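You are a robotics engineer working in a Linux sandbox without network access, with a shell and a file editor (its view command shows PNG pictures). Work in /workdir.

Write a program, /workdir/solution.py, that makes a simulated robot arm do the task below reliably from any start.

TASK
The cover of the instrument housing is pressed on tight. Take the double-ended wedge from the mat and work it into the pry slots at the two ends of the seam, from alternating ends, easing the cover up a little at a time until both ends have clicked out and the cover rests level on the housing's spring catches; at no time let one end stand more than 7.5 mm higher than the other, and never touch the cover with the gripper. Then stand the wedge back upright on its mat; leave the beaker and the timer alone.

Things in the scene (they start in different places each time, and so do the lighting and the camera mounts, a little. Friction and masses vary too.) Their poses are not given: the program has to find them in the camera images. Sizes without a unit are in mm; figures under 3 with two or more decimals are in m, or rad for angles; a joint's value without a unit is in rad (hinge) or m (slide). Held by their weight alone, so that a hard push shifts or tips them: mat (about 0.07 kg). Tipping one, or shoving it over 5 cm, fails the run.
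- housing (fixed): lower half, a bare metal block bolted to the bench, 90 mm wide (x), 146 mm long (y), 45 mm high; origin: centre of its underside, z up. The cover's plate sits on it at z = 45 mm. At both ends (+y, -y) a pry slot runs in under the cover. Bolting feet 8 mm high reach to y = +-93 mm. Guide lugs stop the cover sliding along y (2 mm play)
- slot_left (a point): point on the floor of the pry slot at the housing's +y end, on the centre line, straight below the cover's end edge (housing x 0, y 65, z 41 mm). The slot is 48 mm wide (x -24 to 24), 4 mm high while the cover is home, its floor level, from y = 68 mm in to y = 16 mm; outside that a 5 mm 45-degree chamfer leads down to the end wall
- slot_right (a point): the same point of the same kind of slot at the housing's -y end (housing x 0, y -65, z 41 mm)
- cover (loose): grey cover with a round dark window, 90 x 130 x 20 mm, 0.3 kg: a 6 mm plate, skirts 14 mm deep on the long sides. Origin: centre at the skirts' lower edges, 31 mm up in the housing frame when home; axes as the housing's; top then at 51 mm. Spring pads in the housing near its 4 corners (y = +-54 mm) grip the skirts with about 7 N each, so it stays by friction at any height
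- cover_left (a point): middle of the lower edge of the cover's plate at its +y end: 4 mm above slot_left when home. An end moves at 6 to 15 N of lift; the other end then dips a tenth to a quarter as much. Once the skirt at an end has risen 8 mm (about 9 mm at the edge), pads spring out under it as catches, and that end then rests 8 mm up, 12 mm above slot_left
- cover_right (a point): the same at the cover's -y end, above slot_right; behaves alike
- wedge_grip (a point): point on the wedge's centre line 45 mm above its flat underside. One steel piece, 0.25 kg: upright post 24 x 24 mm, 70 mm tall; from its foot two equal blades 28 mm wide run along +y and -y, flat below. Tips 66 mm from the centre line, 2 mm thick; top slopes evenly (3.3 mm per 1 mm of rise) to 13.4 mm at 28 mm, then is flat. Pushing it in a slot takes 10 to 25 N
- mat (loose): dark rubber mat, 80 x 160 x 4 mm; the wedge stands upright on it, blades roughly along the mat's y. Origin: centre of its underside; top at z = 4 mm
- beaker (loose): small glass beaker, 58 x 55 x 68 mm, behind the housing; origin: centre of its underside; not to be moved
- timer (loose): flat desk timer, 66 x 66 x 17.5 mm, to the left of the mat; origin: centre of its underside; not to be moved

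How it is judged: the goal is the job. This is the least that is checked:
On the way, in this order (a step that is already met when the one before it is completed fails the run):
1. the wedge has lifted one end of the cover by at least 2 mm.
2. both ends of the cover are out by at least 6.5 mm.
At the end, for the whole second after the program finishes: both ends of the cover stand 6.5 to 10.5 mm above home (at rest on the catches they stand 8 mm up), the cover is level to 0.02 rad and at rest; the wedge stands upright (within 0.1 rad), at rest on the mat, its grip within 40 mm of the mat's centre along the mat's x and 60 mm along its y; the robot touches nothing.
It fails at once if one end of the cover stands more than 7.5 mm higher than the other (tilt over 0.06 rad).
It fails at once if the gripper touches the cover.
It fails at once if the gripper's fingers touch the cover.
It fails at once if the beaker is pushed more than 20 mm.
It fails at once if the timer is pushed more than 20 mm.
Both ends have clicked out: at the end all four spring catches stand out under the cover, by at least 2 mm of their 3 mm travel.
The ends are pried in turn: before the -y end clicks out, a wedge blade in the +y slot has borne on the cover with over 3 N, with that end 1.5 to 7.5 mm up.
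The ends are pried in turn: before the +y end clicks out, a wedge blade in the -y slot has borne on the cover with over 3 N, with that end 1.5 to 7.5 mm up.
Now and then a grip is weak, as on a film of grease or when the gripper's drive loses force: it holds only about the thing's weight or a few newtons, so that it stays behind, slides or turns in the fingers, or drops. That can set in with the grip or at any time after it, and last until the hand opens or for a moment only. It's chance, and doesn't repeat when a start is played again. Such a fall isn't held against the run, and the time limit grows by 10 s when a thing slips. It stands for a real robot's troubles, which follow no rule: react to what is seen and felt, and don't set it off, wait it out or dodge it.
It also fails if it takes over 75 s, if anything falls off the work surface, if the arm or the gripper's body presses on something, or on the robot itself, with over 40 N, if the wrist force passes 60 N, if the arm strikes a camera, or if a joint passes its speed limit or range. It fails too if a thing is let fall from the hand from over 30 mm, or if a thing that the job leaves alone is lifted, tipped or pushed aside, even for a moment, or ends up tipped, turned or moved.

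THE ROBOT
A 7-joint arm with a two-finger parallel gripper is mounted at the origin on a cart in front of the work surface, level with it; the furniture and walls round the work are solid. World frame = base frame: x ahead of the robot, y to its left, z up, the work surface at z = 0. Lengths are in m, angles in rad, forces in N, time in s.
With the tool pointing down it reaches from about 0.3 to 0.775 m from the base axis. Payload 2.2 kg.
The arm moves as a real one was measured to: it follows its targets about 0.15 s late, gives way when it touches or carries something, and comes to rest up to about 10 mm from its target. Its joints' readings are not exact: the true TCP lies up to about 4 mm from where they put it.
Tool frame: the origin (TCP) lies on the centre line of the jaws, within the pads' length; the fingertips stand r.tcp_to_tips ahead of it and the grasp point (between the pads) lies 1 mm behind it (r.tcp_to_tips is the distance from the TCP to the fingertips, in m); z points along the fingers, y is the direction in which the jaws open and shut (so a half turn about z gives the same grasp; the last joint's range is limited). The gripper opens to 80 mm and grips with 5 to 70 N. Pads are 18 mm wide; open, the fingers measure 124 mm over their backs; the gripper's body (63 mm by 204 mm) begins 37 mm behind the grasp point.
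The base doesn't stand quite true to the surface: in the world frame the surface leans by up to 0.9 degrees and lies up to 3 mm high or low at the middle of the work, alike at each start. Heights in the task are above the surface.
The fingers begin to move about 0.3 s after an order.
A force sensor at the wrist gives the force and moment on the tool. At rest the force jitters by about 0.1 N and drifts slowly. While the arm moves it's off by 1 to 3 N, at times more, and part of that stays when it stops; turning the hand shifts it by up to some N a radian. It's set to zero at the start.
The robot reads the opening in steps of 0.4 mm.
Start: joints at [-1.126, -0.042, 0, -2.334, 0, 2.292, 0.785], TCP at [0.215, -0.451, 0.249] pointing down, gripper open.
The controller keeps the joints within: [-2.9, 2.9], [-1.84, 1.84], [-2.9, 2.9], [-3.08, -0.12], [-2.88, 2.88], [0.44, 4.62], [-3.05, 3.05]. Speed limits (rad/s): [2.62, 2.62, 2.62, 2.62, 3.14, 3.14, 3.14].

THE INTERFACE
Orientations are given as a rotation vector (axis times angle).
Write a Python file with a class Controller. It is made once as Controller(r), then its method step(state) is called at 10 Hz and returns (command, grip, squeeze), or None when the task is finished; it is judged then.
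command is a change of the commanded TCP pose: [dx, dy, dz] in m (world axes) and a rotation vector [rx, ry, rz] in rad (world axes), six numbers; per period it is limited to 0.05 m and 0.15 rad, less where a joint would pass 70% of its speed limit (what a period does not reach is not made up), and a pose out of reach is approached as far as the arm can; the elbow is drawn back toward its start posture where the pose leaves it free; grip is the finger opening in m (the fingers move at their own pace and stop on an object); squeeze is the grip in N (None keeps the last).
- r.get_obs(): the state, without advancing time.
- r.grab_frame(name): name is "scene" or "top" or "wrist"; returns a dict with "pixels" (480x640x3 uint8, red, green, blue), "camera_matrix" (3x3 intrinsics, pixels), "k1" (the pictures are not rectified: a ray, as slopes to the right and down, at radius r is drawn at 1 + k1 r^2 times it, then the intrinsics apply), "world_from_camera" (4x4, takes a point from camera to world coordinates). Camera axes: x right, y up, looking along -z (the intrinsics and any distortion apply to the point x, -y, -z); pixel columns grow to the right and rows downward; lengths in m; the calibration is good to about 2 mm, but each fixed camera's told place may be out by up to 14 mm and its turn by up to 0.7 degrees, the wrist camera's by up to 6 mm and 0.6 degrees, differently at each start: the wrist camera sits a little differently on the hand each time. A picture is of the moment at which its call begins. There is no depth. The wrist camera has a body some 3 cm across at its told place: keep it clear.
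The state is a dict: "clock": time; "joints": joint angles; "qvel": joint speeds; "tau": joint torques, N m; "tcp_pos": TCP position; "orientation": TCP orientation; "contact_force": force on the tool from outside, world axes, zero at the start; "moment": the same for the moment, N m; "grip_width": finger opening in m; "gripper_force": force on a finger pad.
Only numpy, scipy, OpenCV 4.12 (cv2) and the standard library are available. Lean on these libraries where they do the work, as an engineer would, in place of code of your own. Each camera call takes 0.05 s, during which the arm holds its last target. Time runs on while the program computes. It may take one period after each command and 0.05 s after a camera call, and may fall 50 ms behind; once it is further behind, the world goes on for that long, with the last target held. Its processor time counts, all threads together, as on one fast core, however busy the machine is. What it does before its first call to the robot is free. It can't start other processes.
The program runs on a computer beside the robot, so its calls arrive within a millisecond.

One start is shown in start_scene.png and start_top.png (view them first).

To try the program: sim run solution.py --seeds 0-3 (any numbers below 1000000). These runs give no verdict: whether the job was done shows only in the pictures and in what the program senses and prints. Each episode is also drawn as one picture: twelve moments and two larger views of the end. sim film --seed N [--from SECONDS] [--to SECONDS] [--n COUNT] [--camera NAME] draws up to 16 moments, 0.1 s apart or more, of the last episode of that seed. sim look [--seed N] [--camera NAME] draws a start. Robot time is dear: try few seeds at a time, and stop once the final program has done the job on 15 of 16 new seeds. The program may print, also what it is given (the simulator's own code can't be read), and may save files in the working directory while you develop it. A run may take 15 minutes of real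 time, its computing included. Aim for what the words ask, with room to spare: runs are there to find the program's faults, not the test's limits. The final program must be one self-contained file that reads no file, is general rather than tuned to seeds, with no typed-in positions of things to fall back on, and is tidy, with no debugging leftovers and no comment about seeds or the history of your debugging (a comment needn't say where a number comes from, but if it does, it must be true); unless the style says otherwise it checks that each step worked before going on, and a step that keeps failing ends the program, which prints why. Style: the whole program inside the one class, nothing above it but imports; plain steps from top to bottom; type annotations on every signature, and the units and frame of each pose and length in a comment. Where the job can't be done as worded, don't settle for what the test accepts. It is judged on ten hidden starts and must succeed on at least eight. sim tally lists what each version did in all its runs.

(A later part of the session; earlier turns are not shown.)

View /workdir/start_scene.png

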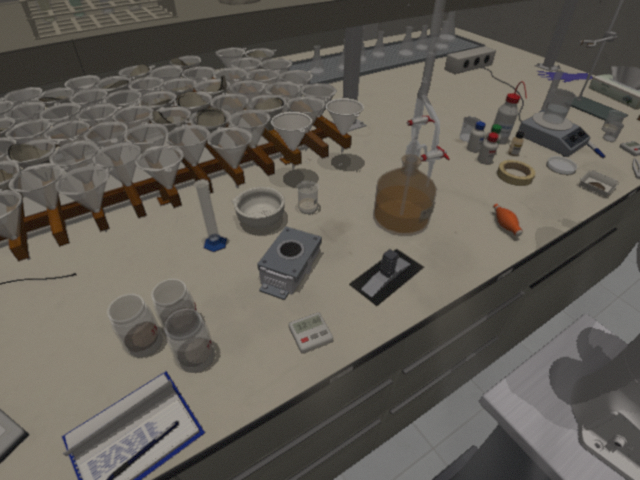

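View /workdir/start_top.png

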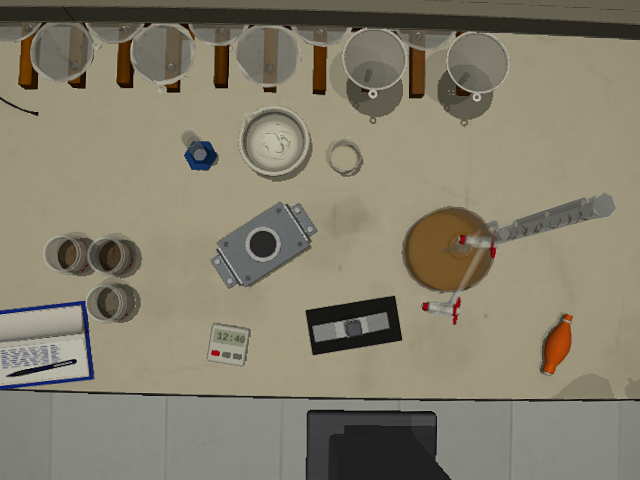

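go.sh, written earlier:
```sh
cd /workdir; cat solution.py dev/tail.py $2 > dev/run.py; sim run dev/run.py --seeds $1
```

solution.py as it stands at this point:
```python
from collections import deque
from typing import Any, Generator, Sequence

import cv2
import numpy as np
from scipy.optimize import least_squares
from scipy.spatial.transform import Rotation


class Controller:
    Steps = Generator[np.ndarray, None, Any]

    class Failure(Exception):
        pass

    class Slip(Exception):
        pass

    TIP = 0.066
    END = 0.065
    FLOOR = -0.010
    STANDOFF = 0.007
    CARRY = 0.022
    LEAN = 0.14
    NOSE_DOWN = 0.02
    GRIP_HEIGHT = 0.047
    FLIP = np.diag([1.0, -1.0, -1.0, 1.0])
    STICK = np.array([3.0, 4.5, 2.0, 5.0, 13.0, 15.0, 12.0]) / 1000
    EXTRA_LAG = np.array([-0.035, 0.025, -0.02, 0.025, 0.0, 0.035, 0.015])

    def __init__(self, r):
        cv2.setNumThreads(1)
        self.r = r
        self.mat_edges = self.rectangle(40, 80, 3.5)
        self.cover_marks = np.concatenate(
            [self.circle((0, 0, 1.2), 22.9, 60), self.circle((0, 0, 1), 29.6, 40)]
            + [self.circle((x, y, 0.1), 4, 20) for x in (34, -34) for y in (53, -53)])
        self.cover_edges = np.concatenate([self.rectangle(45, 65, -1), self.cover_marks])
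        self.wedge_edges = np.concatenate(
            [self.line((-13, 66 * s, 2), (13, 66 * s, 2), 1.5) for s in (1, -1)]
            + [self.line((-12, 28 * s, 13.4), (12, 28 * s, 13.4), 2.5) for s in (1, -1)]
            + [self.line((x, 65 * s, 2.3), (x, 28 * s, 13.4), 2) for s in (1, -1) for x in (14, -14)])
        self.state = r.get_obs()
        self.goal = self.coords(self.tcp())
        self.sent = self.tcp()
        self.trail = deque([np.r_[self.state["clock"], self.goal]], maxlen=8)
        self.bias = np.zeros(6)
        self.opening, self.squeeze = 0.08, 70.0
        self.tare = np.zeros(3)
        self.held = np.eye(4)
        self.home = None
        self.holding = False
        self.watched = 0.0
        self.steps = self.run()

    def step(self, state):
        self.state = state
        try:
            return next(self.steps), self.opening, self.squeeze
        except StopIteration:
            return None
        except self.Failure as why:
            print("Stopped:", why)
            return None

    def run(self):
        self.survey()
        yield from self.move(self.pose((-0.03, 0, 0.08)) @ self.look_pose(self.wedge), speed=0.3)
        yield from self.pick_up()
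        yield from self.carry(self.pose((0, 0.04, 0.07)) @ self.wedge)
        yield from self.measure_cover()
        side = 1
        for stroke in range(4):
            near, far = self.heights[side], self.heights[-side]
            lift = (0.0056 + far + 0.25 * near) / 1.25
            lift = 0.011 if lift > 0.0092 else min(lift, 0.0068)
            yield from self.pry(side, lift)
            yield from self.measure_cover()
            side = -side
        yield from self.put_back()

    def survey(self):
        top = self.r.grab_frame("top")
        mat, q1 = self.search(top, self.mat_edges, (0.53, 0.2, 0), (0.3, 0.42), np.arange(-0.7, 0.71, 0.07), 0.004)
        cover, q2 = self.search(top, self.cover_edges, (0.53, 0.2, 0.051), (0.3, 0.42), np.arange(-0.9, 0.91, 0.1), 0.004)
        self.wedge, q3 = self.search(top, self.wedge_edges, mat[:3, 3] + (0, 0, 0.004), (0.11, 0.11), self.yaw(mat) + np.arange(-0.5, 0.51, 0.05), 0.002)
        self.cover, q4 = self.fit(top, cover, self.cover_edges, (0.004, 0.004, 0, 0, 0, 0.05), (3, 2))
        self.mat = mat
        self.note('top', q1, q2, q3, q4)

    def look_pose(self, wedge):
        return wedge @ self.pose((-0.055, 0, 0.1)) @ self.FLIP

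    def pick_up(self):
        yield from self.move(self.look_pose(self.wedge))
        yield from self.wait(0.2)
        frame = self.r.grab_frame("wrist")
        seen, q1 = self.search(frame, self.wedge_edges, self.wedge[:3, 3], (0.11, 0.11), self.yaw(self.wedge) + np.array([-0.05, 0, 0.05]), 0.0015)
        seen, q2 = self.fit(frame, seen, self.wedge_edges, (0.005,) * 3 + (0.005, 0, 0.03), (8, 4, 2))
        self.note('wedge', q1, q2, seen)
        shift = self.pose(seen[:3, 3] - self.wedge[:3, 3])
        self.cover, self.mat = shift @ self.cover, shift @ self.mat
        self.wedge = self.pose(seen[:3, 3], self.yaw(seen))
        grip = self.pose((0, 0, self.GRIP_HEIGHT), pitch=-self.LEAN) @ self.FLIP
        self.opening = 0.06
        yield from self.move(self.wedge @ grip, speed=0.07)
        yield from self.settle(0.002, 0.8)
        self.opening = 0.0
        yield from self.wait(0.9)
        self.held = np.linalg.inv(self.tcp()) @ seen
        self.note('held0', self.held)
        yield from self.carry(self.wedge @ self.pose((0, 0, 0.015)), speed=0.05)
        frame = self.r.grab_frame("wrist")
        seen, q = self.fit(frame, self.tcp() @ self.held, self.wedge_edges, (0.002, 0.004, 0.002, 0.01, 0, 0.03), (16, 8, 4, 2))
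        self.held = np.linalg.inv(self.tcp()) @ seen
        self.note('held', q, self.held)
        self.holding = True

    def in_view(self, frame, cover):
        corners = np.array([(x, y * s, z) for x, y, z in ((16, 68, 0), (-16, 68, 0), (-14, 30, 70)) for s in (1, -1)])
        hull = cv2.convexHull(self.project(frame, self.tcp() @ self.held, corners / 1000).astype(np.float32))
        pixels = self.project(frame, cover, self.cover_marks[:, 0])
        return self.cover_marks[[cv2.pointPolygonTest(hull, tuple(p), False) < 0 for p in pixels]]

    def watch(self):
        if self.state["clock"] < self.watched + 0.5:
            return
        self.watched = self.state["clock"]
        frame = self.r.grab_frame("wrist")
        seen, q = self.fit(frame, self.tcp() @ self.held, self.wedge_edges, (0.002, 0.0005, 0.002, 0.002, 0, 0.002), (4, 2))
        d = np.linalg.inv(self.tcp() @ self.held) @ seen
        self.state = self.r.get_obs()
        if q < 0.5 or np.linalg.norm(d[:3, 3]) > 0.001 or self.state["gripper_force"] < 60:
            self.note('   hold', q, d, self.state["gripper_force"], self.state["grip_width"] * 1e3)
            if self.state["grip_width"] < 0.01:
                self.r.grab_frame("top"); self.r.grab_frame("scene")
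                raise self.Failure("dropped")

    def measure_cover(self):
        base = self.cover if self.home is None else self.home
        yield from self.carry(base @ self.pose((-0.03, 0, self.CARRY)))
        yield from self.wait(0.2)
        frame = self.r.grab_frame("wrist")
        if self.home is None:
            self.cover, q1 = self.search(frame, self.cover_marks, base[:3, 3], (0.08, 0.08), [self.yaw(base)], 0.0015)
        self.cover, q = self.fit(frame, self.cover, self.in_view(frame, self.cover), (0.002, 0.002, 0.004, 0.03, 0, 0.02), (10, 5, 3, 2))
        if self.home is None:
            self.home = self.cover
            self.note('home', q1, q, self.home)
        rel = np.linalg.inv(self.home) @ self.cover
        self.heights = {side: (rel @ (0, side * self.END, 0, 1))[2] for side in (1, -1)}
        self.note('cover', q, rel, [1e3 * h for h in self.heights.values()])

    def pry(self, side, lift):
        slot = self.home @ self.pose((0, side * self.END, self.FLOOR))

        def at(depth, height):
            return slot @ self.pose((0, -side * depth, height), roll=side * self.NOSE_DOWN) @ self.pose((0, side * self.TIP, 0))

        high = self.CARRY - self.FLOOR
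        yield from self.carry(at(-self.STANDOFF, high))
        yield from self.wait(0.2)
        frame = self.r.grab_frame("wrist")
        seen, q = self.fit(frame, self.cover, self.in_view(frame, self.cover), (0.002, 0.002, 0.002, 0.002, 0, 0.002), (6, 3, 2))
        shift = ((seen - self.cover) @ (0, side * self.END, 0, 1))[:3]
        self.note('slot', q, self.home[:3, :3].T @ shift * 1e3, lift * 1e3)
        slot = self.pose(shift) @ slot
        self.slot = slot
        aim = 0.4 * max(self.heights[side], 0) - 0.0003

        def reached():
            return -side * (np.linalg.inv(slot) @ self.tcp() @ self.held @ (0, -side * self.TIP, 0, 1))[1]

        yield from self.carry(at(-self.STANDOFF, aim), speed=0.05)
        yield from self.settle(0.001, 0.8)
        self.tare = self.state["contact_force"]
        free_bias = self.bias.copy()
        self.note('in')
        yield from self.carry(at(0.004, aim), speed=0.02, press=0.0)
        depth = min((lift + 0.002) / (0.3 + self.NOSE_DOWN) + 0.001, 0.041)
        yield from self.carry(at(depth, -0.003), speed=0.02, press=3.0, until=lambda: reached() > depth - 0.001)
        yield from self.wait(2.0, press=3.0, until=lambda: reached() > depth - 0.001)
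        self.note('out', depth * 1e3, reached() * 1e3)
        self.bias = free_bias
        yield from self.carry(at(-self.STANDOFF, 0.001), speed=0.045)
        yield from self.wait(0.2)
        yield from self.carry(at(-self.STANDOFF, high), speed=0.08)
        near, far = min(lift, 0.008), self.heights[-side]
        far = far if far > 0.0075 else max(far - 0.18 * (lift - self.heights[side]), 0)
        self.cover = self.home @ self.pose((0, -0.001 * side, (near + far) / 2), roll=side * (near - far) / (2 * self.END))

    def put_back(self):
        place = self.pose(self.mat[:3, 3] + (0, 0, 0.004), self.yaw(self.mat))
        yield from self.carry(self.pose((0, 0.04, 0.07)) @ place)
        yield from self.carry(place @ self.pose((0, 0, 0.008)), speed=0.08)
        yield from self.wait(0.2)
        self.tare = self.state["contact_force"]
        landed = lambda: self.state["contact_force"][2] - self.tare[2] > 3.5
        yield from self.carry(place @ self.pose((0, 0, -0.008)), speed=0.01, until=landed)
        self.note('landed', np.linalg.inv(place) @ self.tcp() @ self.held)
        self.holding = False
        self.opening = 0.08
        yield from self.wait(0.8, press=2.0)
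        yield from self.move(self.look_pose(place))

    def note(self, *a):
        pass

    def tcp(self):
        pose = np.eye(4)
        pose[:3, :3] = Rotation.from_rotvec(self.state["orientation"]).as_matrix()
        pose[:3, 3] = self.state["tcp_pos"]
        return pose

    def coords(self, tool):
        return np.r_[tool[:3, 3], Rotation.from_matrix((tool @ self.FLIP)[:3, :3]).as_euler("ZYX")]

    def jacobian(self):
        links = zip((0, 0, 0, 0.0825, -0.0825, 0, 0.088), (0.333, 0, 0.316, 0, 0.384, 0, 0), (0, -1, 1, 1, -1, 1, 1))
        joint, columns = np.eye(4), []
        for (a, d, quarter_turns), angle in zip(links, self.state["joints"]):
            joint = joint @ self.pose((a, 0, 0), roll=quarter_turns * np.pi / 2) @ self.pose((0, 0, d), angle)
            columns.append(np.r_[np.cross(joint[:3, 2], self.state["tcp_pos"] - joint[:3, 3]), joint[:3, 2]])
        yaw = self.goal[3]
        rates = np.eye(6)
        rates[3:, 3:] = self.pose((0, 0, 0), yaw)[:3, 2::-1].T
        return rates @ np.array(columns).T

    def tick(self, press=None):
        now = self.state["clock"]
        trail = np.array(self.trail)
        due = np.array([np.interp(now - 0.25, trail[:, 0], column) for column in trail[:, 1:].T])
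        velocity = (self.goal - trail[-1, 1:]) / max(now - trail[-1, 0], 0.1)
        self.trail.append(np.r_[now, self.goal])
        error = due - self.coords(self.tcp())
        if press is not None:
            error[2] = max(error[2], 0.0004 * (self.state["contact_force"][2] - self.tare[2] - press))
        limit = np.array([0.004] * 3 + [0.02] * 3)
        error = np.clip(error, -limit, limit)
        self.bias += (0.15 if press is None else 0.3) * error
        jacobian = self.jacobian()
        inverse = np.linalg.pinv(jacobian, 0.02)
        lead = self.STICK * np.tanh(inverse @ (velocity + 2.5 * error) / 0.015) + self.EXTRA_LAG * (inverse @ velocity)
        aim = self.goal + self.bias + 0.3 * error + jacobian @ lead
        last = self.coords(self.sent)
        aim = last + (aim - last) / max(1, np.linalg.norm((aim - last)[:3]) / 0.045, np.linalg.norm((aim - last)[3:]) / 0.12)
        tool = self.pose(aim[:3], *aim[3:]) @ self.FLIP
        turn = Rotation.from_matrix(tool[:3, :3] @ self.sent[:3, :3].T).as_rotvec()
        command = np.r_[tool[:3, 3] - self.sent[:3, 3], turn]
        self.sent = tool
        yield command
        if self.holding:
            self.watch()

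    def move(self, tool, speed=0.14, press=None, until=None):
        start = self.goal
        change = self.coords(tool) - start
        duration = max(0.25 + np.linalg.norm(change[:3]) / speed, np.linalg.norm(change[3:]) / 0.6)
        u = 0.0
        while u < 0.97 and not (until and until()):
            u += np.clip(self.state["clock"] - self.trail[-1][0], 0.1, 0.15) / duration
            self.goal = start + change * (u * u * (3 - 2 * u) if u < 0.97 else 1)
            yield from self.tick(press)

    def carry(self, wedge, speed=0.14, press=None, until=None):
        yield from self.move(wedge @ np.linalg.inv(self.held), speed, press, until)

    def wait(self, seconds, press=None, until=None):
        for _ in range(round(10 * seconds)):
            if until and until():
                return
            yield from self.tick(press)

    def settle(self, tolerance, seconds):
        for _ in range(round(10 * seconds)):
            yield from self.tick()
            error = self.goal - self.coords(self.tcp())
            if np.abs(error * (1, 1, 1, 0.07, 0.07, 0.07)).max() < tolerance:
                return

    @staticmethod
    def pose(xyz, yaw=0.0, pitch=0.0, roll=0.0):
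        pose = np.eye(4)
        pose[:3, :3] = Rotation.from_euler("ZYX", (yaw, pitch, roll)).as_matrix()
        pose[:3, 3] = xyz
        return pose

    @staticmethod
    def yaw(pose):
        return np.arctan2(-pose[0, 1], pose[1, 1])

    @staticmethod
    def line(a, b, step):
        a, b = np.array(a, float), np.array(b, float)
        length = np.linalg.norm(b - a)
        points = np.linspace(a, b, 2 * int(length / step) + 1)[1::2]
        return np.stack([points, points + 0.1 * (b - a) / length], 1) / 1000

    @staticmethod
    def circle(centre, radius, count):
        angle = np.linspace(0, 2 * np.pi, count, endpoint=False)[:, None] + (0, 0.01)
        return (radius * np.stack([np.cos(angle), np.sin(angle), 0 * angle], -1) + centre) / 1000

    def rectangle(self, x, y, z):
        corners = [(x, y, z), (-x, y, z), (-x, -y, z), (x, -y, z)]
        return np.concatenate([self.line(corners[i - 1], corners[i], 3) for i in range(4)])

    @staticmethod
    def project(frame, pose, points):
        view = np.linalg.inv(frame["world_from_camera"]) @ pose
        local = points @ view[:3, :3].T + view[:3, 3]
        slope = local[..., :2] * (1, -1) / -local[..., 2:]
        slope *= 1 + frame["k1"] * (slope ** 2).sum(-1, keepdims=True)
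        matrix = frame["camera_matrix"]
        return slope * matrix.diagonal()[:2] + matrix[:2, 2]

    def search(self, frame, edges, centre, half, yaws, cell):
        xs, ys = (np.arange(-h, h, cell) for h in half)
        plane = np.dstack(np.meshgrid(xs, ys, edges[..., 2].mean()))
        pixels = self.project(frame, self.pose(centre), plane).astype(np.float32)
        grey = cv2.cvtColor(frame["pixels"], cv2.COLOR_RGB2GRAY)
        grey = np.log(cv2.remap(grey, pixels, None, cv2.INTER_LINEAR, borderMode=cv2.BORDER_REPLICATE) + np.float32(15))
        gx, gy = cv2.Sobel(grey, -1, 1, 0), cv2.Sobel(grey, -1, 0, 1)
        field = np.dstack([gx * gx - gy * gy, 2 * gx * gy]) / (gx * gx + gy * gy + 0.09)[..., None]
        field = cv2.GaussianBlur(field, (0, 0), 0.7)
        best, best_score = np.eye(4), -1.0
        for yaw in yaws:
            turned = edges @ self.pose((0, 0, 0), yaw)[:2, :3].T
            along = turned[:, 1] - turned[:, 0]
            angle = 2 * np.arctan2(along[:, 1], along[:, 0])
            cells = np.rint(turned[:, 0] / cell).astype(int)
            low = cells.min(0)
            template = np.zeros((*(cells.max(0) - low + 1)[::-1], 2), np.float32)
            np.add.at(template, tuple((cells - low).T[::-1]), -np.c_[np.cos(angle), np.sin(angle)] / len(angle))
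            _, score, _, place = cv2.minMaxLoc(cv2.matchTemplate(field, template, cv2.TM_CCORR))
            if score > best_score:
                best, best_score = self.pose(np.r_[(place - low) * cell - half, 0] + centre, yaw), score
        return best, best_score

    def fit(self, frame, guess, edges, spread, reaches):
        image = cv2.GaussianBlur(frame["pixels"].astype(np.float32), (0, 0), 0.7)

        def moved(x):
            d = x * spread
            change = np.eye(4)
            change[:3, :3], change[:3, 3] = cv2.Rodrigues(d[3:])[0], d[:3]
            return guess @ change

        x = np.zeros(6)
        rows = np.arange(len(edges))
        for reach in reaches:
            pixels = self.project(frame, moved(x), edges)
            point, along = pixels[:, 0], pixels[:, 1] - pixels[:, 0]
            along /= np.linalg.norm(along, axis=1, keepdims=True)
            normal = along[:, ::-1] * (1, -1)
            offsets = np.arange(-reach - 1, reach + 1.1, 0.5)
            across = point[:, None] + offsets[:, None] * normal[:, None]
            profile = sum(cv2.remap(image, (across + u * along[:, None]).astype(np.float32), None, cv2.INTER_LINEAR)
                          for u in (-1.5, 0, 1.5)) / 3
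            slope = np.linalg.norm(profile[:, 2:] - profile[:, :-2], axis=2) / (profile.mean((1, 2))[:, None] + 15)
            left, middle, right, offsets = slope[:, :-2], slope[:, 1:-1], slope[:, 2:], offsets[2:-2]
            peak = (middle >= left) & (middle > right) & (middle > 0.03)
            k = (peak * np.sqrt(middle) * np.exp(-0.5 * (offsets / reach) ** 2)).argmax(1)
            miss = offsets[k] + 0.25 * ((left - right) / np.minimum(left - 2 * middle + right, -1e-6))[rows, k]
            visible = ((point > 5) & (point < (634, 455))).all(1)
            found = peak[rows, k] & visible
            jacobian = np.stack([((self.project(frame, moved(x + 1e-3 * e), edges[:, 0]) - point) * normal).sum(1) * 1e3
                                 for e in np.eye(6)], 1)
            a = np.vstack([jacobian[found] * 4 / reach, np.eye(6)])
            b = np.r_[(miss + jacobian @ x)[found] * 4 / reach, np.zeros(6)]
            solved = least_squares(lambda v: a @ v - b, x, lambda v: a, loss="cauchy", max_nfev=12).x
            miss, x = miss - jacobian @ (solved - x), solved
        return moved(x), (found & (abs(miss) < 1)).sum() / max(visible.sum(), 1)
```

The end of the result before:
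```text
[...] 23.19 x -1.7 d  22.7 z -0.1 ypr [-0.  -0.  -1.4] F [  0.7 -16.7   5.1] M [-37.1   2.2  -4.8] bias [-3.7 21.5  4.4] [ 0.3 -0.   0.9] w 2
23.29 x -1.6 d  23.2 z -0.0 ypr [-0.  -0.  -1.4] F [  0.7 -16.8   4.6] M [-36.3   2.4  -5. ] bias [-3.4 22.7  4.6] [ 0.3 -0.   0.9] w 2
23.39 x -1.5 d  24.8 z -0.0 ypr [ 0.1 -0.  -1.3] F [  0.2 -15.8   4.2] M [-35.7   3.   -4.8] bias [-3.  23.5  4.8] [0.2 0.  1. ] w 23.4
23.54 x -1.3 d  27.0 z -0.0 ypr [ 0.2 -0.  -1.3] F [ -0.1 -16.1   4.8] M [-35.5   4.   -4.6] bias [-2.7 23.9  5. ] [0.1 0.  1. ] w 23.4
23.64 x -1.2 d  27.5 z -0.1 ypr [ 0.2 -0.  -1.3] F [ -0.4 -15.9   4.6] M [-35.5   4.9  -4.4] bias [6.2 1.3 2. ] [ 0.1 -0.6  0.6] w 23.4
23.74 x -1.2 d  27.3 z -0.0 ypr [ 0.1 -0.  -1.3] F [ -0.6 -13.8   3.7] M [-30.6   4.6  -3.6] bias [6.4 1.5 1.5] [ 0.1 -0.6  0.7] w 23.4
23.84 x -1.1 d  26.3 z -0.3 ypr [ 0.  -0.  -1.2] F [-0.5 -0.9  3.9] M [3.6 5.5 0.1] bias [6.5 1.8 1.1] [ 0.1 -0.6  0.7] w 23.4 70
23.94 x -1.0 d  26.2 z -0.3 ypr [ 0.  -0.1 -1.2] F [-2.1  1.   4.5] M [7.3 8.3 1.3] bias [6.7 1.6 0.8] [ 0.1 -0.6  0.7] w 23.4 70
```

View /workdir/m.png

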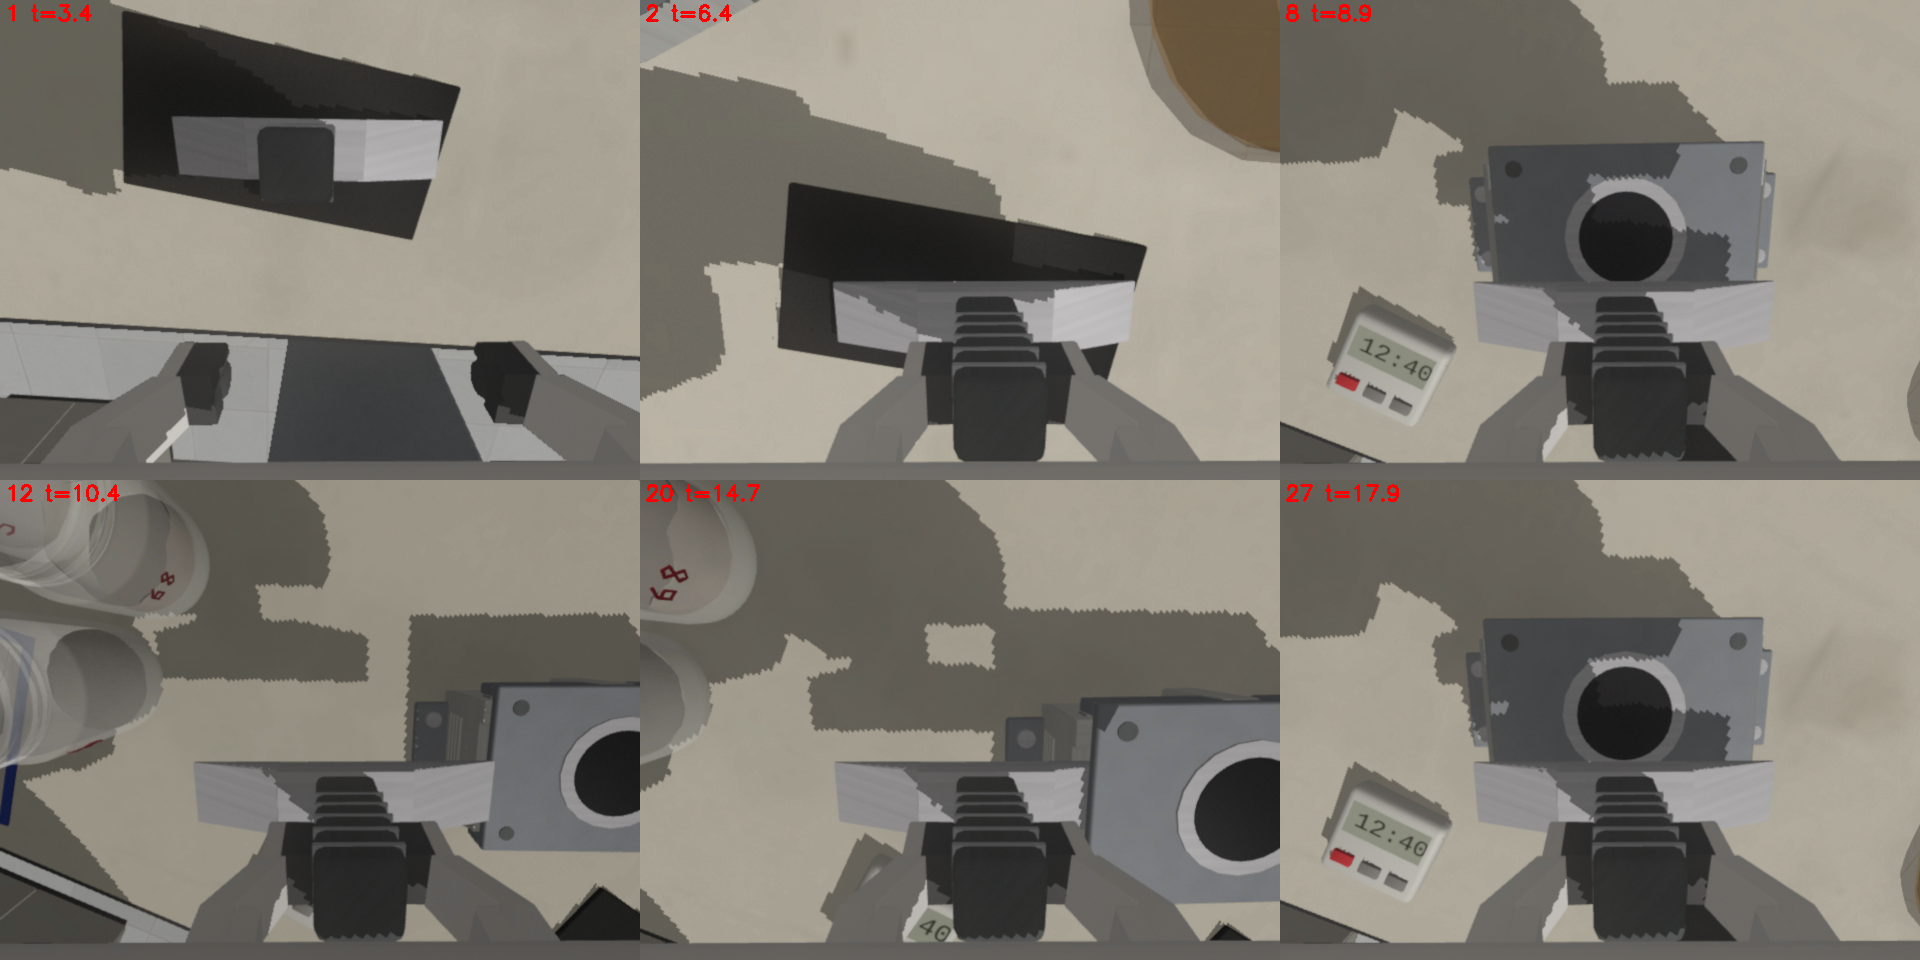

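```bash
cd /workdir; cat > dev/t6.py <<'E'
from dev.u import *; from solution import Controller as C
import sys
c=C.__new__(C); np.set_printoptions(precision=2); L=c.line
E=np.concatenate([L((-13,66*s,2),(12,66*s,2),1.5) for s in (1,-1)]+[L((-8,28*s,13.4),(12,28*s,13.4),2.5) for s in (1,-1)]
 +[L((-14,65*s,2.3),(-14,40*s,9.8),1.5) for s in (1,-1)]+[L((14,-64,0),(14,64,0),3),L((14,-27,13.4),(14,27,13.4),3)]+[L((14,46*s,8),(14,28*s,13.4),3) for s in (1,-1)])
for k in sys.argv[1:]:
    log,fr,n=load(k); held=fr[-1]['held']; o=[]
    for i,f in enumerate(fr):
        if f['name']!='wrist' or i<2: continue
        G=tool(f['obs'])@held
        if not o: G,q=c.fit(f,G,E,(.002,.004,.002,.01,0,.03),(16,8,4,2)); new=np.linalg.inv(tool(f['obs']))@G; print(k,'first',q,(np.linalg.inv(held)@new)[:3,3]*1e3); held=new
        T,q=c.fit(f,G,E,(.003,.0005,.003,.002,0,.002),(8,3,2)); o.append(np.r_[q,(np.linalg.inv(G)@T)[:3,3]*1e3])
    o=np.array(o); print(o.T)
E
python3 -m dev.t6 7749 3dc5 f8eb
```

```text
7749 first 0.8961038961038961 [-0.2   0.03  0.03]
[[ 0.9   0.87  0.89  0.88  0.84  0.62  0.67  0.7   0.77  0.83  0.82  0.83  0.82  0.82  0.82  0.79  0.79  0.8   0.63  0.82  0.83  0.81  0.74  0.64  0.58  0.6
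   0.71  0.8   0.77  0.77  0.71  0.69  0.67  0.54  0.59  0.51  0.51  0.47  0.73]
 [ 0.   -0.02 -0.1  -0.09 -0.22 -0.11 -0.17 -0.15 -0.18 -0.26 -0.2  -0.2  -0.22 -0.22 -0.33 -0.67 -0.7  -0.89 -0.29 -0.26 -0.2  -0.25 -0.16 -0.16 -0.09 -0.07
  -0.07 -0.17 -0.17 -0.14 -0.17 -0.2  -0.39 -1.32 -0.2  -0.26 -0.33 -0.53 -0.22]
 [ 0.   -0.05 -0.13 -0.13 -0.12 -0.31 -0.17 -0.23 -0.19 -0.13 -0.16 -0.21 -0.22 -0.19 -0.11 -0.07  0.22  0.43 -0.48 -0.15 -0.19 -0.14 -0.29 -0.2  -0.24 -0.27
  -0.29 -0.25 -0.12 -0.25 -0.31 -0.06 -0.36 -1.62 -0.59 -0.62 -0.62 -0.18 -0.16]
 [-0.   -0.02 -0.28 -0.24 -0.36 -0.24 -0.34 -0.35 -0.34 -0.48 -0.35 -0.35 -0.35 -0.34 -0.52 -1.11 -1.08 -1.19 -0.62 -0.43 -0.32 -0.45 -0.27 -0.33 -0.17 -0.12
  -0.19 -0.27 -0.27 -0.21 -0.31 -0.32 -0.75 -3.19 -0.45 -0.58 -0.49 -0.94 -0.33]]
3dc5 first 0.8636363636363636 [-0.34  0.03 -0.12]
[[ 0.87  0.82  0.84  0.66  0.8   0.89  0.61  0.81  0.85  0.55  0.84  0.9   0.56  0.81  0.32]
 [-0.    0.11  0.06  0.23  0.1   0.05  0.04  0.08  0.07  0.12  0.09  0.04  1.21  0.09  4.93]
 [-0.    0.11  0.08  0.35  0.12  0.18 -0.13  0.13  0.07  0.17  0.11  0.14  1.39  0.11 -0.59]
 [-0.   -0.17 -0.19  0.21 -0.17 -0.22 -0.14 -0.21 -0.18  0.04 -0.2  -0.23  2.88 -0.19 10.75]]
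f8eb first 0.8506493506493507 [-0.27 -0.   -0.24]
[[ 0.86  0.72  0.86  0.79  0.71  0.71  0.82  0.79  0.56  0.68  0.84  0.81  0.56  0.66  0.8   0.79  0.51  0.71]
 [-0.   -0.02 -0.12 -0.04 -0.31 -0.01 -0.06 -0.08 -0.43 -0.04 -0.12 -0.03 -0.86  0.04 -0.1  -0.36 -0.54  0.01]
 [ 0.   -0.03  0.   -0.04  0.43 -0.03 -0.03  0.1  -0.45 -0.01  0.01 -0.01  0.36 -0.03  0.   -0.17  0.05 -0.02]
 [-0.   -0.38 -0.37 -0.25 -1.06 -0.37 -0.33 -0.29 -0.18 -0.42 -0.39 -0.29 -2.02 -0.33 -0.33 -0.88 -0.31 -0.34]]
```

```bash
cd /workdir; python3 - <<'E'
s=open('solution.py').read()
s=s.replace("[3.0, 4.5, 2.0, 5.0, 13.0, 15.0, 12.0]","[2.2, 4.5, 1.5, 5.0, 10.0, 15.0, 10.0]")
s=s.replace("        self.state = r.get_obs()\n","""        self.held_edges = np.concatenate(
            [self.line((14, -64, 0), (14, 64, 0), 3), self.line((14, -27, 13.4), (14, 27, 13.4), 3)]
            + [self.line((-13, 66 * s, 2), (12, 66 * s, 2), 1.5) for s in (1, -1)]
            + [self.line((-8, 28 * s, 13.4), (12, 28 * s, 13.4), 2.5) for s in (1, -1)]
            + [self.line((-14, 65 * s, 2.3), (-14, 40 * s, 9.8), 1.5) for s in (1, -1)]
            + [self.line((14, 46 * s, 8), (14, 28 * s, 13.4), 3) for s in (1, -1)])
        self.state = r.get_obs()
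        self.steady_error = np.zeros(6)
        self.in_slot = False
""",1)
s=s.replace("self.tcp() @ self.held, self.wedge_edges, (0.002, 0.004","self.tcp() @ self.held, self.held_edges, (0.002, 0.004")
s=s.replace("self.wedge_edges, (0.002, 0.0005, 0.002, 0.002, 0, 0.002), (4, 2))","self.held_edges, (0.003, 0.0005, 0.003, 0.002, 0, 0.002), (8, 3, 2))")
s=s.replace('''if self.state["clock"] < self.watched + 0.5:''','''if self.in_slot or self.state["clock"] < self.watched + 0.5:''').replace("np.linalg.norm(d[:3, 3]) > 0.001","np.linalg.norm(d[:3, 3]) > 0.0015")
s=s.replace("        jacobian = self.jacobian()\n","        self.steady_error += 0.25 * (error - self.steady_error)\n        jacobian = self.jacobian()\n")
s=s.replace("velocity + 2.5 * error","velocity + 2 * self.steady_error").replace("self.bias + 0.3 * error + ","self.bias + ")
a=s.index('        aim = 0.4 * max'); b=s.index("        depth = min(")
s=s[:a]+'''
        def reached():
            return -side * (np.linalg.inv(slot) @ self.tcp() @ self.held @ (0, -side * self.TIP, 0, 1))[1]

        yield from self.carry(at(-self.STANDOFF, 0.0035), speed=0.05)
        yield from self.wait(0.2)
        self.tare = self.state["contact_force"]
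        free_bias = self.bias.copy()
        self.in_slot = True
        self.note('in')
        yield from self.carry(at(0.001, 0.003), speed=0.025)
        yield from self.carry(at(0.002, -0.002), speed=0.015, press=3.0)
'''+s[b:]
s=s.replace("        yield from self.carry(at(-self.STANDOFF, high), speed=0.08)\n","        self.in_slot = False\n        yield from self.carry(at(-self.STANDOFF, high), speed=0.08)\n")
open('solution.py','w').write(s)
E
bash dev/go.sh 20-23
```

```text
seed 20: ran (53.74 s, 0.44 s of it while the program computed)
  peaks (forces smoothed over 0.04 s; joint_speed as a share of its limit): {'wrist_N': 18.61, 'joint_speed': 0.32}
  printed:
    0.0 f0 top 0.74 0.54 0.73 1.0
    3.6 f1 wedge 0.63 0.95 [439.64  88.94   8.32   2.87  -0.    -0.54]
    5.9 f1 held0 [ -6.91  -1.11  44.53  -0.57  -7.88 179.66]
    6.4 f2 held 0.88 [ -6.53  -0.09  44.19  -0.22  -7.88 179.78]
    7.7 f5    hold 0.85 [-0.58  0.15 -3.24  0.03 -0.    0.05] 70.0 23.44
    8.3 f6    hold 0.82 [-0.68  0.12 -3.35 -0.06  0.    0.16] 70.0 23.44
    8.8 f7    hold 0.71 [-0.66  0.13 -3.4  -0.    0.    0.2 ] 70.0 23.44
    8.9 f8 home 0.56 0.99 [566.73 262.54  54.86  26.54   0.    -0.27]
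    8.9 f8 cover 0.99 [ 0. -0.  0. -0.  0.  0.] [ 0. -0.]
    9.3 f9    hold 0.73 [-0.64  0.02 -3.36 -0.1   0.    0.41] 70.0 23.44
    9.9 f10    hold 0.76 [-0.63 -0.06 -3.27 -0.15  0.    0.52] 70.0 23.44
    10.4 f11    hold 0.82 [-0.66 -0.09 -3.32 -0.23  0.    0.56] 70.0 23.44
    10.4 f12 slot 1.0 [1.   0.37 0.47] 4.48
    10.9 f13    hold 0.8 [-0.67  0.13 -3.37 -0.03  0.    0.13] 70.0 23.44
    11.5 f14    hold 0.81 [-0.66 -0.04 -3.32 -0.17  0.    0.44] 70.0 23.44
    11.5 f14 in
    14.9 f14 out 21.25 20.43
    16.1 f15    hold 0.78 [-0.94  0.07 -3.89 -0.4   0.    0.79] 70.0 23.44
    16.7 f16    hold 0.82 [-0.66  0.01 -3.34 -0.13  0.    0.35] 70.0 23.44
    17.2 f17    hold 0.84 [-0.64 -0.05 -3.32 -0.15  0.    0.49] 70.0 23.44
    17.8 f18    hold 0.79 [-0.6  -0.02 -3.32 -0.11  0.    0.45] 70.0 23.44
    18.1 f19 cover 0.99 [ 0.13 -0.59  1.86 -0.08  0.    1.64] [3.72 0.  ]
    18.3 f20    hold 0.68 [-0.62 -0.04 -3.31 -0.15  0.    0.48] 70.0 23.44
    18.8 f21    hold 0.73 [-0.57 -0.06 -3.21 -0.22  0.    0.59] 70.0 23.44
    19.4 f22    hold 0.77 [-0.65  0.23 -3.33 -0.01  0.    0.12] 70.0 23.44
    19.7 f23 slot 0.99 [-0.91 -0.47  0.81] 6.8
    19.9 f24    hold 0.77 [-0.6  -0.   -3.22 -0.21  0.    0.58] 70.0 23.44
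    20.4 f25    hold 0.77 [-0.66  0.07 -3.36 -0.1   0.    0.41] 70.0 23.44
    20.7 f25 in
    24.3 f25 out 28.5 28.25
    25.8 f26    hold 0.7 [-0.69  0.01 -3.44 -0.12  0.    0.42] 70.0 23.44
    26.3 f27    hold 0.79 [-0.67 -0.03 -3.35 -0.16  0.    0.54] 70.0 23.44
    26.9 f28    hold 0.72 [-0.65  0.16 -3.3  -0.06  0.    0.34] 70.0 23.44
    27.4 f29    hold 0.74 [-0.64  0.15 -3.35 -0.06  0.    0.25] 70.0 23.44
    27.7 f30 cover 0.98 [ 0.06  1.19  4.23 -0.09 -0.   -1.65] [2.36 6.1 ]
    27.9 f31    hold 0.69 [-0.63 -0.01 -3.33 -0.15  0.    0.47] 70.0 23.44
    28.5 f32    hold 0.81 [-0.59  0.03 -3.27 -0.09  0.    0.44] 70.0 23.44
    29.0 f33    hold 0.82 [-0.65  0.03 -3.35 -0.1   0.    0.36] 70.0 23.44
    29.3 f34 slot 1.0 [0.98 0.37 0.53] 11.0
    29.5 f35    hold 0.8 [-0.66  0.1  -3.4  -0.01  0.    0.15] 70.0 23.44
    30.1 f36    hold 0.81 [-0.66 -0.08 -3.33 -0.22  0.    0.54] 70.0 23.44
    30.4 f36 in
    33.9 f36 out 41.0 49.78
    35.5 f37    hold 0.79 [-0.26 -0.23 -2.5   0.09 -0.    0.04] 70.0 23.44
    36.1 f38    hold 0.82 [-0.68  0.17 -3.37  0.01 -0.    0.06] 70.0 23.44
    36.6 f39    hold 0.81 [-0.64 -0.1  -3.3  -0.18  0.    0.57] 70.0 23.44
    37.2 f40    hold 0.79 [-0.62  0.02 -3.34 -0.06  0.    0.35] 70.0 23.44
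    37.5 f41 cover 0.99 [ 0.14 -1.1   6.71 -0.15  0.    1.63] [8.56 4.87]
    37.7 f42    hold 0.66 [-0.69  0.21 -3.42  0.04 -0.    0.06] 70.0 23.44
    38.2 f43    hold 0.72 [-0.63  0.12 -3.31 -0.06  0.    0.27] 70.0 23.44
    38.8 f44    hold 0.77 [-0.64  0.22 -3.28 -0.01  0.    0.15] 70.0 23.44
    39.1 f45 slot 0.99 [-0.85 -0.52  0.81] 11.0
    39.3 f46    hold 0.74 [-0.64  0.3  -3.27  0.01 -0.    0.05] 70.0 23.44
    39.8 f47    hold 0.75 [-0.66  0.03 -3.34 -0.12  0.    0.45] 70.0 23.44
    40.1 f47 in
    43.5 f47 out 41.0 41.74
    45.2 f48    hold 0.63 [-0.48  1.55 -2.94 -0.03 -0.   -0.04] 70.0 23.44
    45.7 f49    hold 0.77 [-0.64 -0.01 -3.3  -0.21  0.    0.62] 70.0 23.44
    46.3 f50    hold 0.68 [-0.68  0.29 -3.34  0.05 -0.    0.1 ] 70.0 23.44
    46.8 f51    hold 0.7 [-0.65  0.26 -3.36  0.01 -0.    0.08] 70.0 23.44
    47.1 f52 cover 0.99 [ 1.12 -0.53  8.02  0.87 -0.   -0.09] [7.92 8.13]
    47.3 f53    hold 0.67 [-0.62  0.   -3.34 -0.13  0.    0.43] 70.0 23.44
    47.9 f54    hold 0.83 [-0.7   0.15 -3.35 -0.05  0.    0.09] 70.0 23.44
    48.4 f55    hold 0.87 [-0.61  0.12 -3.3   0.05 -0.    0.04] 70.0 23.44
    49.0 f56    hold 0.86 [-0.63  0.12 -3.36  0.03 -0.    0.07] 70.0 23.44
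    49.5 f57    hold 0.86 [-0.58  0.16 -3.15  0.04 -0.    0.04] 70.0 23.44
    50.1 f58    hold 0.86 [-0.52  0.23 -3.    0.03 -0.    0.08] 70.0 23.44
    50.6 f59    hold 0.88 [-0.52  0.25 -2.98  0.03 -0.    0.05] 70.0 23.44
    50.8 f59 landed [ 0.63  0.69  3.99  0.03 -0.17  0.07]
    saved 7749 52.4
seed 21: ran (55.52 s, 0.42 s of it while the program computed)
  peaks (forces smoothed over 0.04 s; joint_speed as a share of its limit): {'wrist_N': 20.92, 'joint_speed': 0.31}
  printed:
    0.0 f0 top 0.77 0.55 0.8 0.82
    3.8 f1 wedge 0.7 0.84 [457.15 109.89   7.61  13.15   0.01  -2.56]
    6.0 f1 held0 [ -6.7   -0.9   44.83  -0.39  -7.88 177.61]
    6.6 f2 held 0.66 [ -6.03   0.6   42.68  -0.01  -7.87 178.86]
    6.8 f3    hold 0.82 [-0.79  0.75 -2.   -0.    0.    0.35] 69.97 23.44
    7.4 f4    hold 0.85 [-0.8   0.72 -2.11  0.05 -0.    0.13] 69.97 23.44
    7.9 f5    hold 0.84 [-0.81  0.69 -2.13  0.02 -0.    0.19] 69.97 23.44
    8.5 f6    hold 0.86 [-0.9   0.8  -2.33  0.04 -0.    0.14] 69.97 23.44
    9.0 f7    hold 0.88 [-0.8   0.65 -2.33  0.02 -0.    0.41] 69.97 23.44
    9.1 f8 home 0.52 1.0 [586.19 271.58  54.54  16.58   0.    -0.75]
    9.1 f8 cover 1.0 [-0. -0.  0.  0.  0. -0.] [-0.  0.]
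    9.5 f9    hold 0.88 [-0.79  0.59 -2.3  -0.03  0.    0.48] 69.97 23.44
    10.1 f10    hold 0.86 [-0.81  0.61 -2.29 -0.01  0.    0.42] 69.97 23.44
    10.6 f12 slot 1.0 [0.76 0.03 0.97] 4.48
    11.7 f14 in
    15.8 f14 out 21.25 20.53
    17.0 f15    hold 0.87 [-0.81  0.72 -2.22  0.13 -0.    0.08] 69.97 23.44
    18.1 f17    hold 0.89 [-0.82  0.6  -2.31  0.02 -0.    0.4 ] 69.97 23.44
    18.7 f18    hold 0.88 [-0.8   0.5  -2.28 -0.08  0.    0.61] 69.97 23.44
    19.0 f19 cover 1.0 [ 0.03 -0.71  1.95 -0.04  0.    1.73] [ 3.92 -0.01]
    19.2 f20    hold 0.88 [-0.8   0.48 -2.28 -0.16  0.    0.76] 69.97 23.44
    19.7 f21    hold 0.88 [-0.84  0.67 -2.32  0.01 -0.    0.4 ] 69.97 23.44
    20.3 f22    hold 0.88 [-0.81  0.47 -2.28 -0.21  0.    0.89] 69.97 23.44
    20.6 f23 slot 0.99 [-0.82 -0.29 -1.03] 6.8
    20.8 f24    hold 0.88 [-0.83  0.42 -2.28 -0.28  0.    1.  ] 69.97 23.44
    21.3 f25    hold 0.85 [-0.17  1.82 -0.84 -0.01 -0.   -0.04] 69.97 23.44
    21.7 f25 in
    25.5 f25 out 28.5 28.5
    27.0 f26    hold 0.88 [-0.79  0.49 -2.22 -0.22  0.    0.88] 69.97 23.44
    27.5 f27    hold 0.88 [-0.82  0.43 -2.26 -0.24  0.    0.91] 69.97 23.44
    28.1 f28    hold 0.87 [-0.8   0.46 -2.21 -0.24  0.    0.93] 69.97 23.44
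    28.6 f29    hold 0.88 [-0.79  0.49 -2.24 -0.17  0.    0.77] 69.97 23.44
    28.9 f30 cover 1.0 [ 0.06  1.31  4.55 -0.15 -0.   -1.52] [2.83 6.28]
    29.1 f31    hold 0.9 [-0.81  0.67 -2.33  0.   -0.    0.4 ] 69.97 23.44
    29.7 f32    hold 0.89 [-0.83  0.67 -2.32  0.04 -0.    0.36] 69.97 23.44
    30.2 f33    hold 0.88 [-0.81  0.79 -2.32  0.17 -0.    0.09] 69.97 23.44
    30.5 f34 slot 1.0 [0.79 0.21 1.19] 11.0
    30.7 f35    hold 0.87 [-0.83  0.78 -2.33  0.16 -0.    0.06] 69.97 23.44
    31.6 f36 in
    35.4 f36 out 41.0 47.93
    37.6 f38    hold 0.87 [-0.82  0.76 -2.29  0.14 -0.    0.07] 69.97 23.44
    38.1 f39    hold 0.86 [-0.83  0.66 -2.29  0.05 -0.    0.28] 69.97 23.44
    38.7 f40    hold 0.84 [-0.78  0.52 -2.25 -0.05  0.    0.54] 69.97 23.44
    39.0 f41 cover 1.0 [ 0.29 -1.05  6.79 -0.37  0.01  1.51] [8.5  5.07]
    39.2 f42    hold 0.88 [-0.81  0.6  -2.32 -0.05  0.    0.52] 69.97 23.44
    39.7 f43    hold 0.88 [-0.85  0.62 -2.33 -0.03  0.    0.5 ] 69.97 23.44
    40.3 f44    hold 0.88 [-0.8   0.4  -2.24 -0.28  0.    1.03] 69.97 23.44
    40.6 f45 slot 1.0 [-0.81 -0.32 -1.01] 11.0
    40.8 f46    hold 0.86 [-0.85  0.7  -2.32 -0.04  0.    0.47] 69.97 23.44
    41.3 f47    hold 0.63 [ 0.33  2.61  0.82  0.03 -0.    0.04] 69.97 23.44
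    41.7 f47 in
    45.2 f47 out 41.0 47.13
    46.9 f48    hold 0.87 [-0.8   0.46 -2.19 -0.24  0.    0.92] 69.97 23.44
    47.4 f49    hold 0.86 [-0.81  0.43 -2.22 -0.24  0.    0.94] 69.97 23.44
    48.0 f50    hold 0.88 [-0.83  0.46 -2.24 -0.21  0.    0.89] 69.97 23.44
    48.5 f51    hold 0.88 [-0.8   0.64 -2.28 -0.06  0.    0.54] 69.97 23.44
    48.8 f52 cover 1.0 [ 0.98 -0.13  8.12  0.94 -0.   -0.08] [8.03 8.21]
    49.0 f53    hold 0.88 [-0.8   0.59 -2.31 -0.04  0.    0.53] 69.97 23.44
    49.6 f54    hold 0.86 [-0.93  0.77 -2.35  0.02 -0.    0.16] 69.97 23.44
    50.1 f55    hold 0.85 [-0.74  0.52 -2.12 -0.01  0.    0.47] 69.97 23.44
    50.7 f56    hold 0.83 [-0.78  0.62 -2.23  0.01 -0.    0.42] 69.97 23.44
    51.2 f57    hold 0.82 [-0.81  0.75 -2.1   0.13 -0.    0.09] 69.97 23.44
    51.8 f58    hold 0.86 [-0.76  0.73 -1.9   0.03 -0.    0.28] 69.97 23.44
    52.3 f59    hold 0.86 [-0.75  0.68 -1.88  0.   -0.    0.34] 69.97 23.44
    52.6 f59 landed [ 0.86  0.53  3.4  -0.02 -0.2   0.03]
    saved 194f 54.2
seed 22: ran (54.15 s, 0.45 s of it while the program computed)
  peaks (forces smoothed over 0.04 s; joint_speed as a share of its limit): {'wrist_N': 19.89, 'joint_speed': 0.38}
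  printed:
    0.0 f0 top 0.81 0.52 0.77 0.85
    3.7 f1 wedge 0.68 0.95 [429.08 103.47   5.06  -4.87   0.     0.04]
    6.0 f1 held0 [  -7.47   -0.66   44.46   -0.7    -7.92 -179.72]
    6.5 f2 held 0.89 [ -6.98   0.5   45.37  -0.37  -7.92 179.73]
    8.9 f8 home 0.58 1.0 [568.36 245.4   50.98  29.75   0.    -0.74]
    8.9 f8 cover 1.0 [ 0. -0.  0. -0.  0. -0.] [ 0. -0.]
    10.4 f11 slot 1.0 [ 1.36 -0.14  0.13] 4.48
    11.4 f13 in
    14.8 f13 out 21.25 20.75
    18.1 f18 cover 0.97 [ 0.15 -0.68  1.62 -0.18  0.01  1.77] [ 3.62 -0.38]
    19.6 f22 slot 0.97 [-1.35 -0.33 -0.5 ] 6.8
    20.8 f24 in
    24.4 f24 out 28.5 28.0
    27.8 f29 cover 0.99 [-0.    1.4   4.2  -0.12 -0.   -1.49] [2.51 5.9 ]
    29.4 f33 slot 1.0 [ 1.38 -0.15  0.19] 11.0
    30.4 f35 in
    33.9 f35 out 41.0 43.77
    37.5 f40 cover 0.97 [-0.53 -1.31  6.78  0.33 -0.01  1.8 ] [8.82 4.74]
    39.0 f44 slot 0.97 [-1.44 -0.16 -1.23] 11.0
    39.8 f46    hold 0.67 [ 0.85  1.3   1.84 -0.2  -0.   -0.01] 69.99 23.44
    40.2 f46 in
    43.6 f46 out 41.0 41.84
    47.2 f51 cover 0.98 [ 0.52 -0.98  7.87  1.32 -0.01  0.19] [8.09 7.65]
    51.2 f59 landed [ 0.3   0.42 -0.4  -0.13 -0.07  0.1 ]
    saved b74e 52.9
seed 23: ran (55.79 s, 0.44 s of it while the program computed)
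  peaks (forces smoothed over 0.04 s; joint_speed as a share of its limit): {'wrist_N': 20.55, 'joint_speed': 0.31}
  printed:
    0.0 f0 top 0.8 0.5 0.72 0.9
    3.7 f1 wedge 0.59 0.92 [437.61 100.82  11.22  -9.09  -0.    -0.01]
    5.9 f1 held0 [  -7.62   -0.55   44.43   -0.61   -7.99 -179.78]
    6.4 f2 held 0.86 [  -7.67    0.62   44.26    0.27   -7.99 -179.94]
    9.0 f8 home 0.56 0.98 [579.74 272.27  57.45  16.85   0.    -0.89]
    9.0 f8 cover 0.98 [ 0. -0.  0. -0.  0. -0.] [ 0. -0.]
    10.5 f12 slot 0.93 [0.05 0.38 1.53] 4.48
    11.6 f14 in
    15.8 f14 out 21.25 20.43
    19.0 f19 cover 0.98 [ 0.03 -0.56  1.81 -0.05  0.    1.74] [ 3.79 -0.17]
    20.6 f23 slot 0.99 [-0.04 -0.4  -0.07] 6.8
    21.6 f25 in
    25.4 f25 out 28.5 27.55
    28.8 f30 cover 0.98 [ 0.06  1.46  4.48 -0.11 -0.   -1.64] [2.62 6.33]
    30.4 f34 slot 0.96 [0.03 0.36 1.39] 11.0
    31.5 f36 in
    35.4 f36 out 41.0 41.8
    39.0 f41 cover 0.99 [-0.59 -0.98  6.94  0.47 -0.01  1.53] [8.68 5.21]
    40.6 f45 slot 0.99 [-0.05 -0.32 -0.57] 11.0
    41.7 f47 in
    45.1 f47 out 41.0 43.31
    48.7 f52 cover 0.98 [-1.25  1.82  8.15 -0.12  0.    0.12] [8.28 8.01]
    52.8 f60 landed [ 0.34  0.5   0.19 -0.03 -0.12  0.06]
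    saved 3764 54.5
seed 20 drawn, picture: /workdir/pics/film_14_20.png
seed 21 drawn, picture: /workdir/pics/film_14_21.png
seed 22 drawn, picture: /workdir/pics/film_14_22.png
seed 23 drawn, picture: /workdir/pics/film_14_23.png
4 run
```

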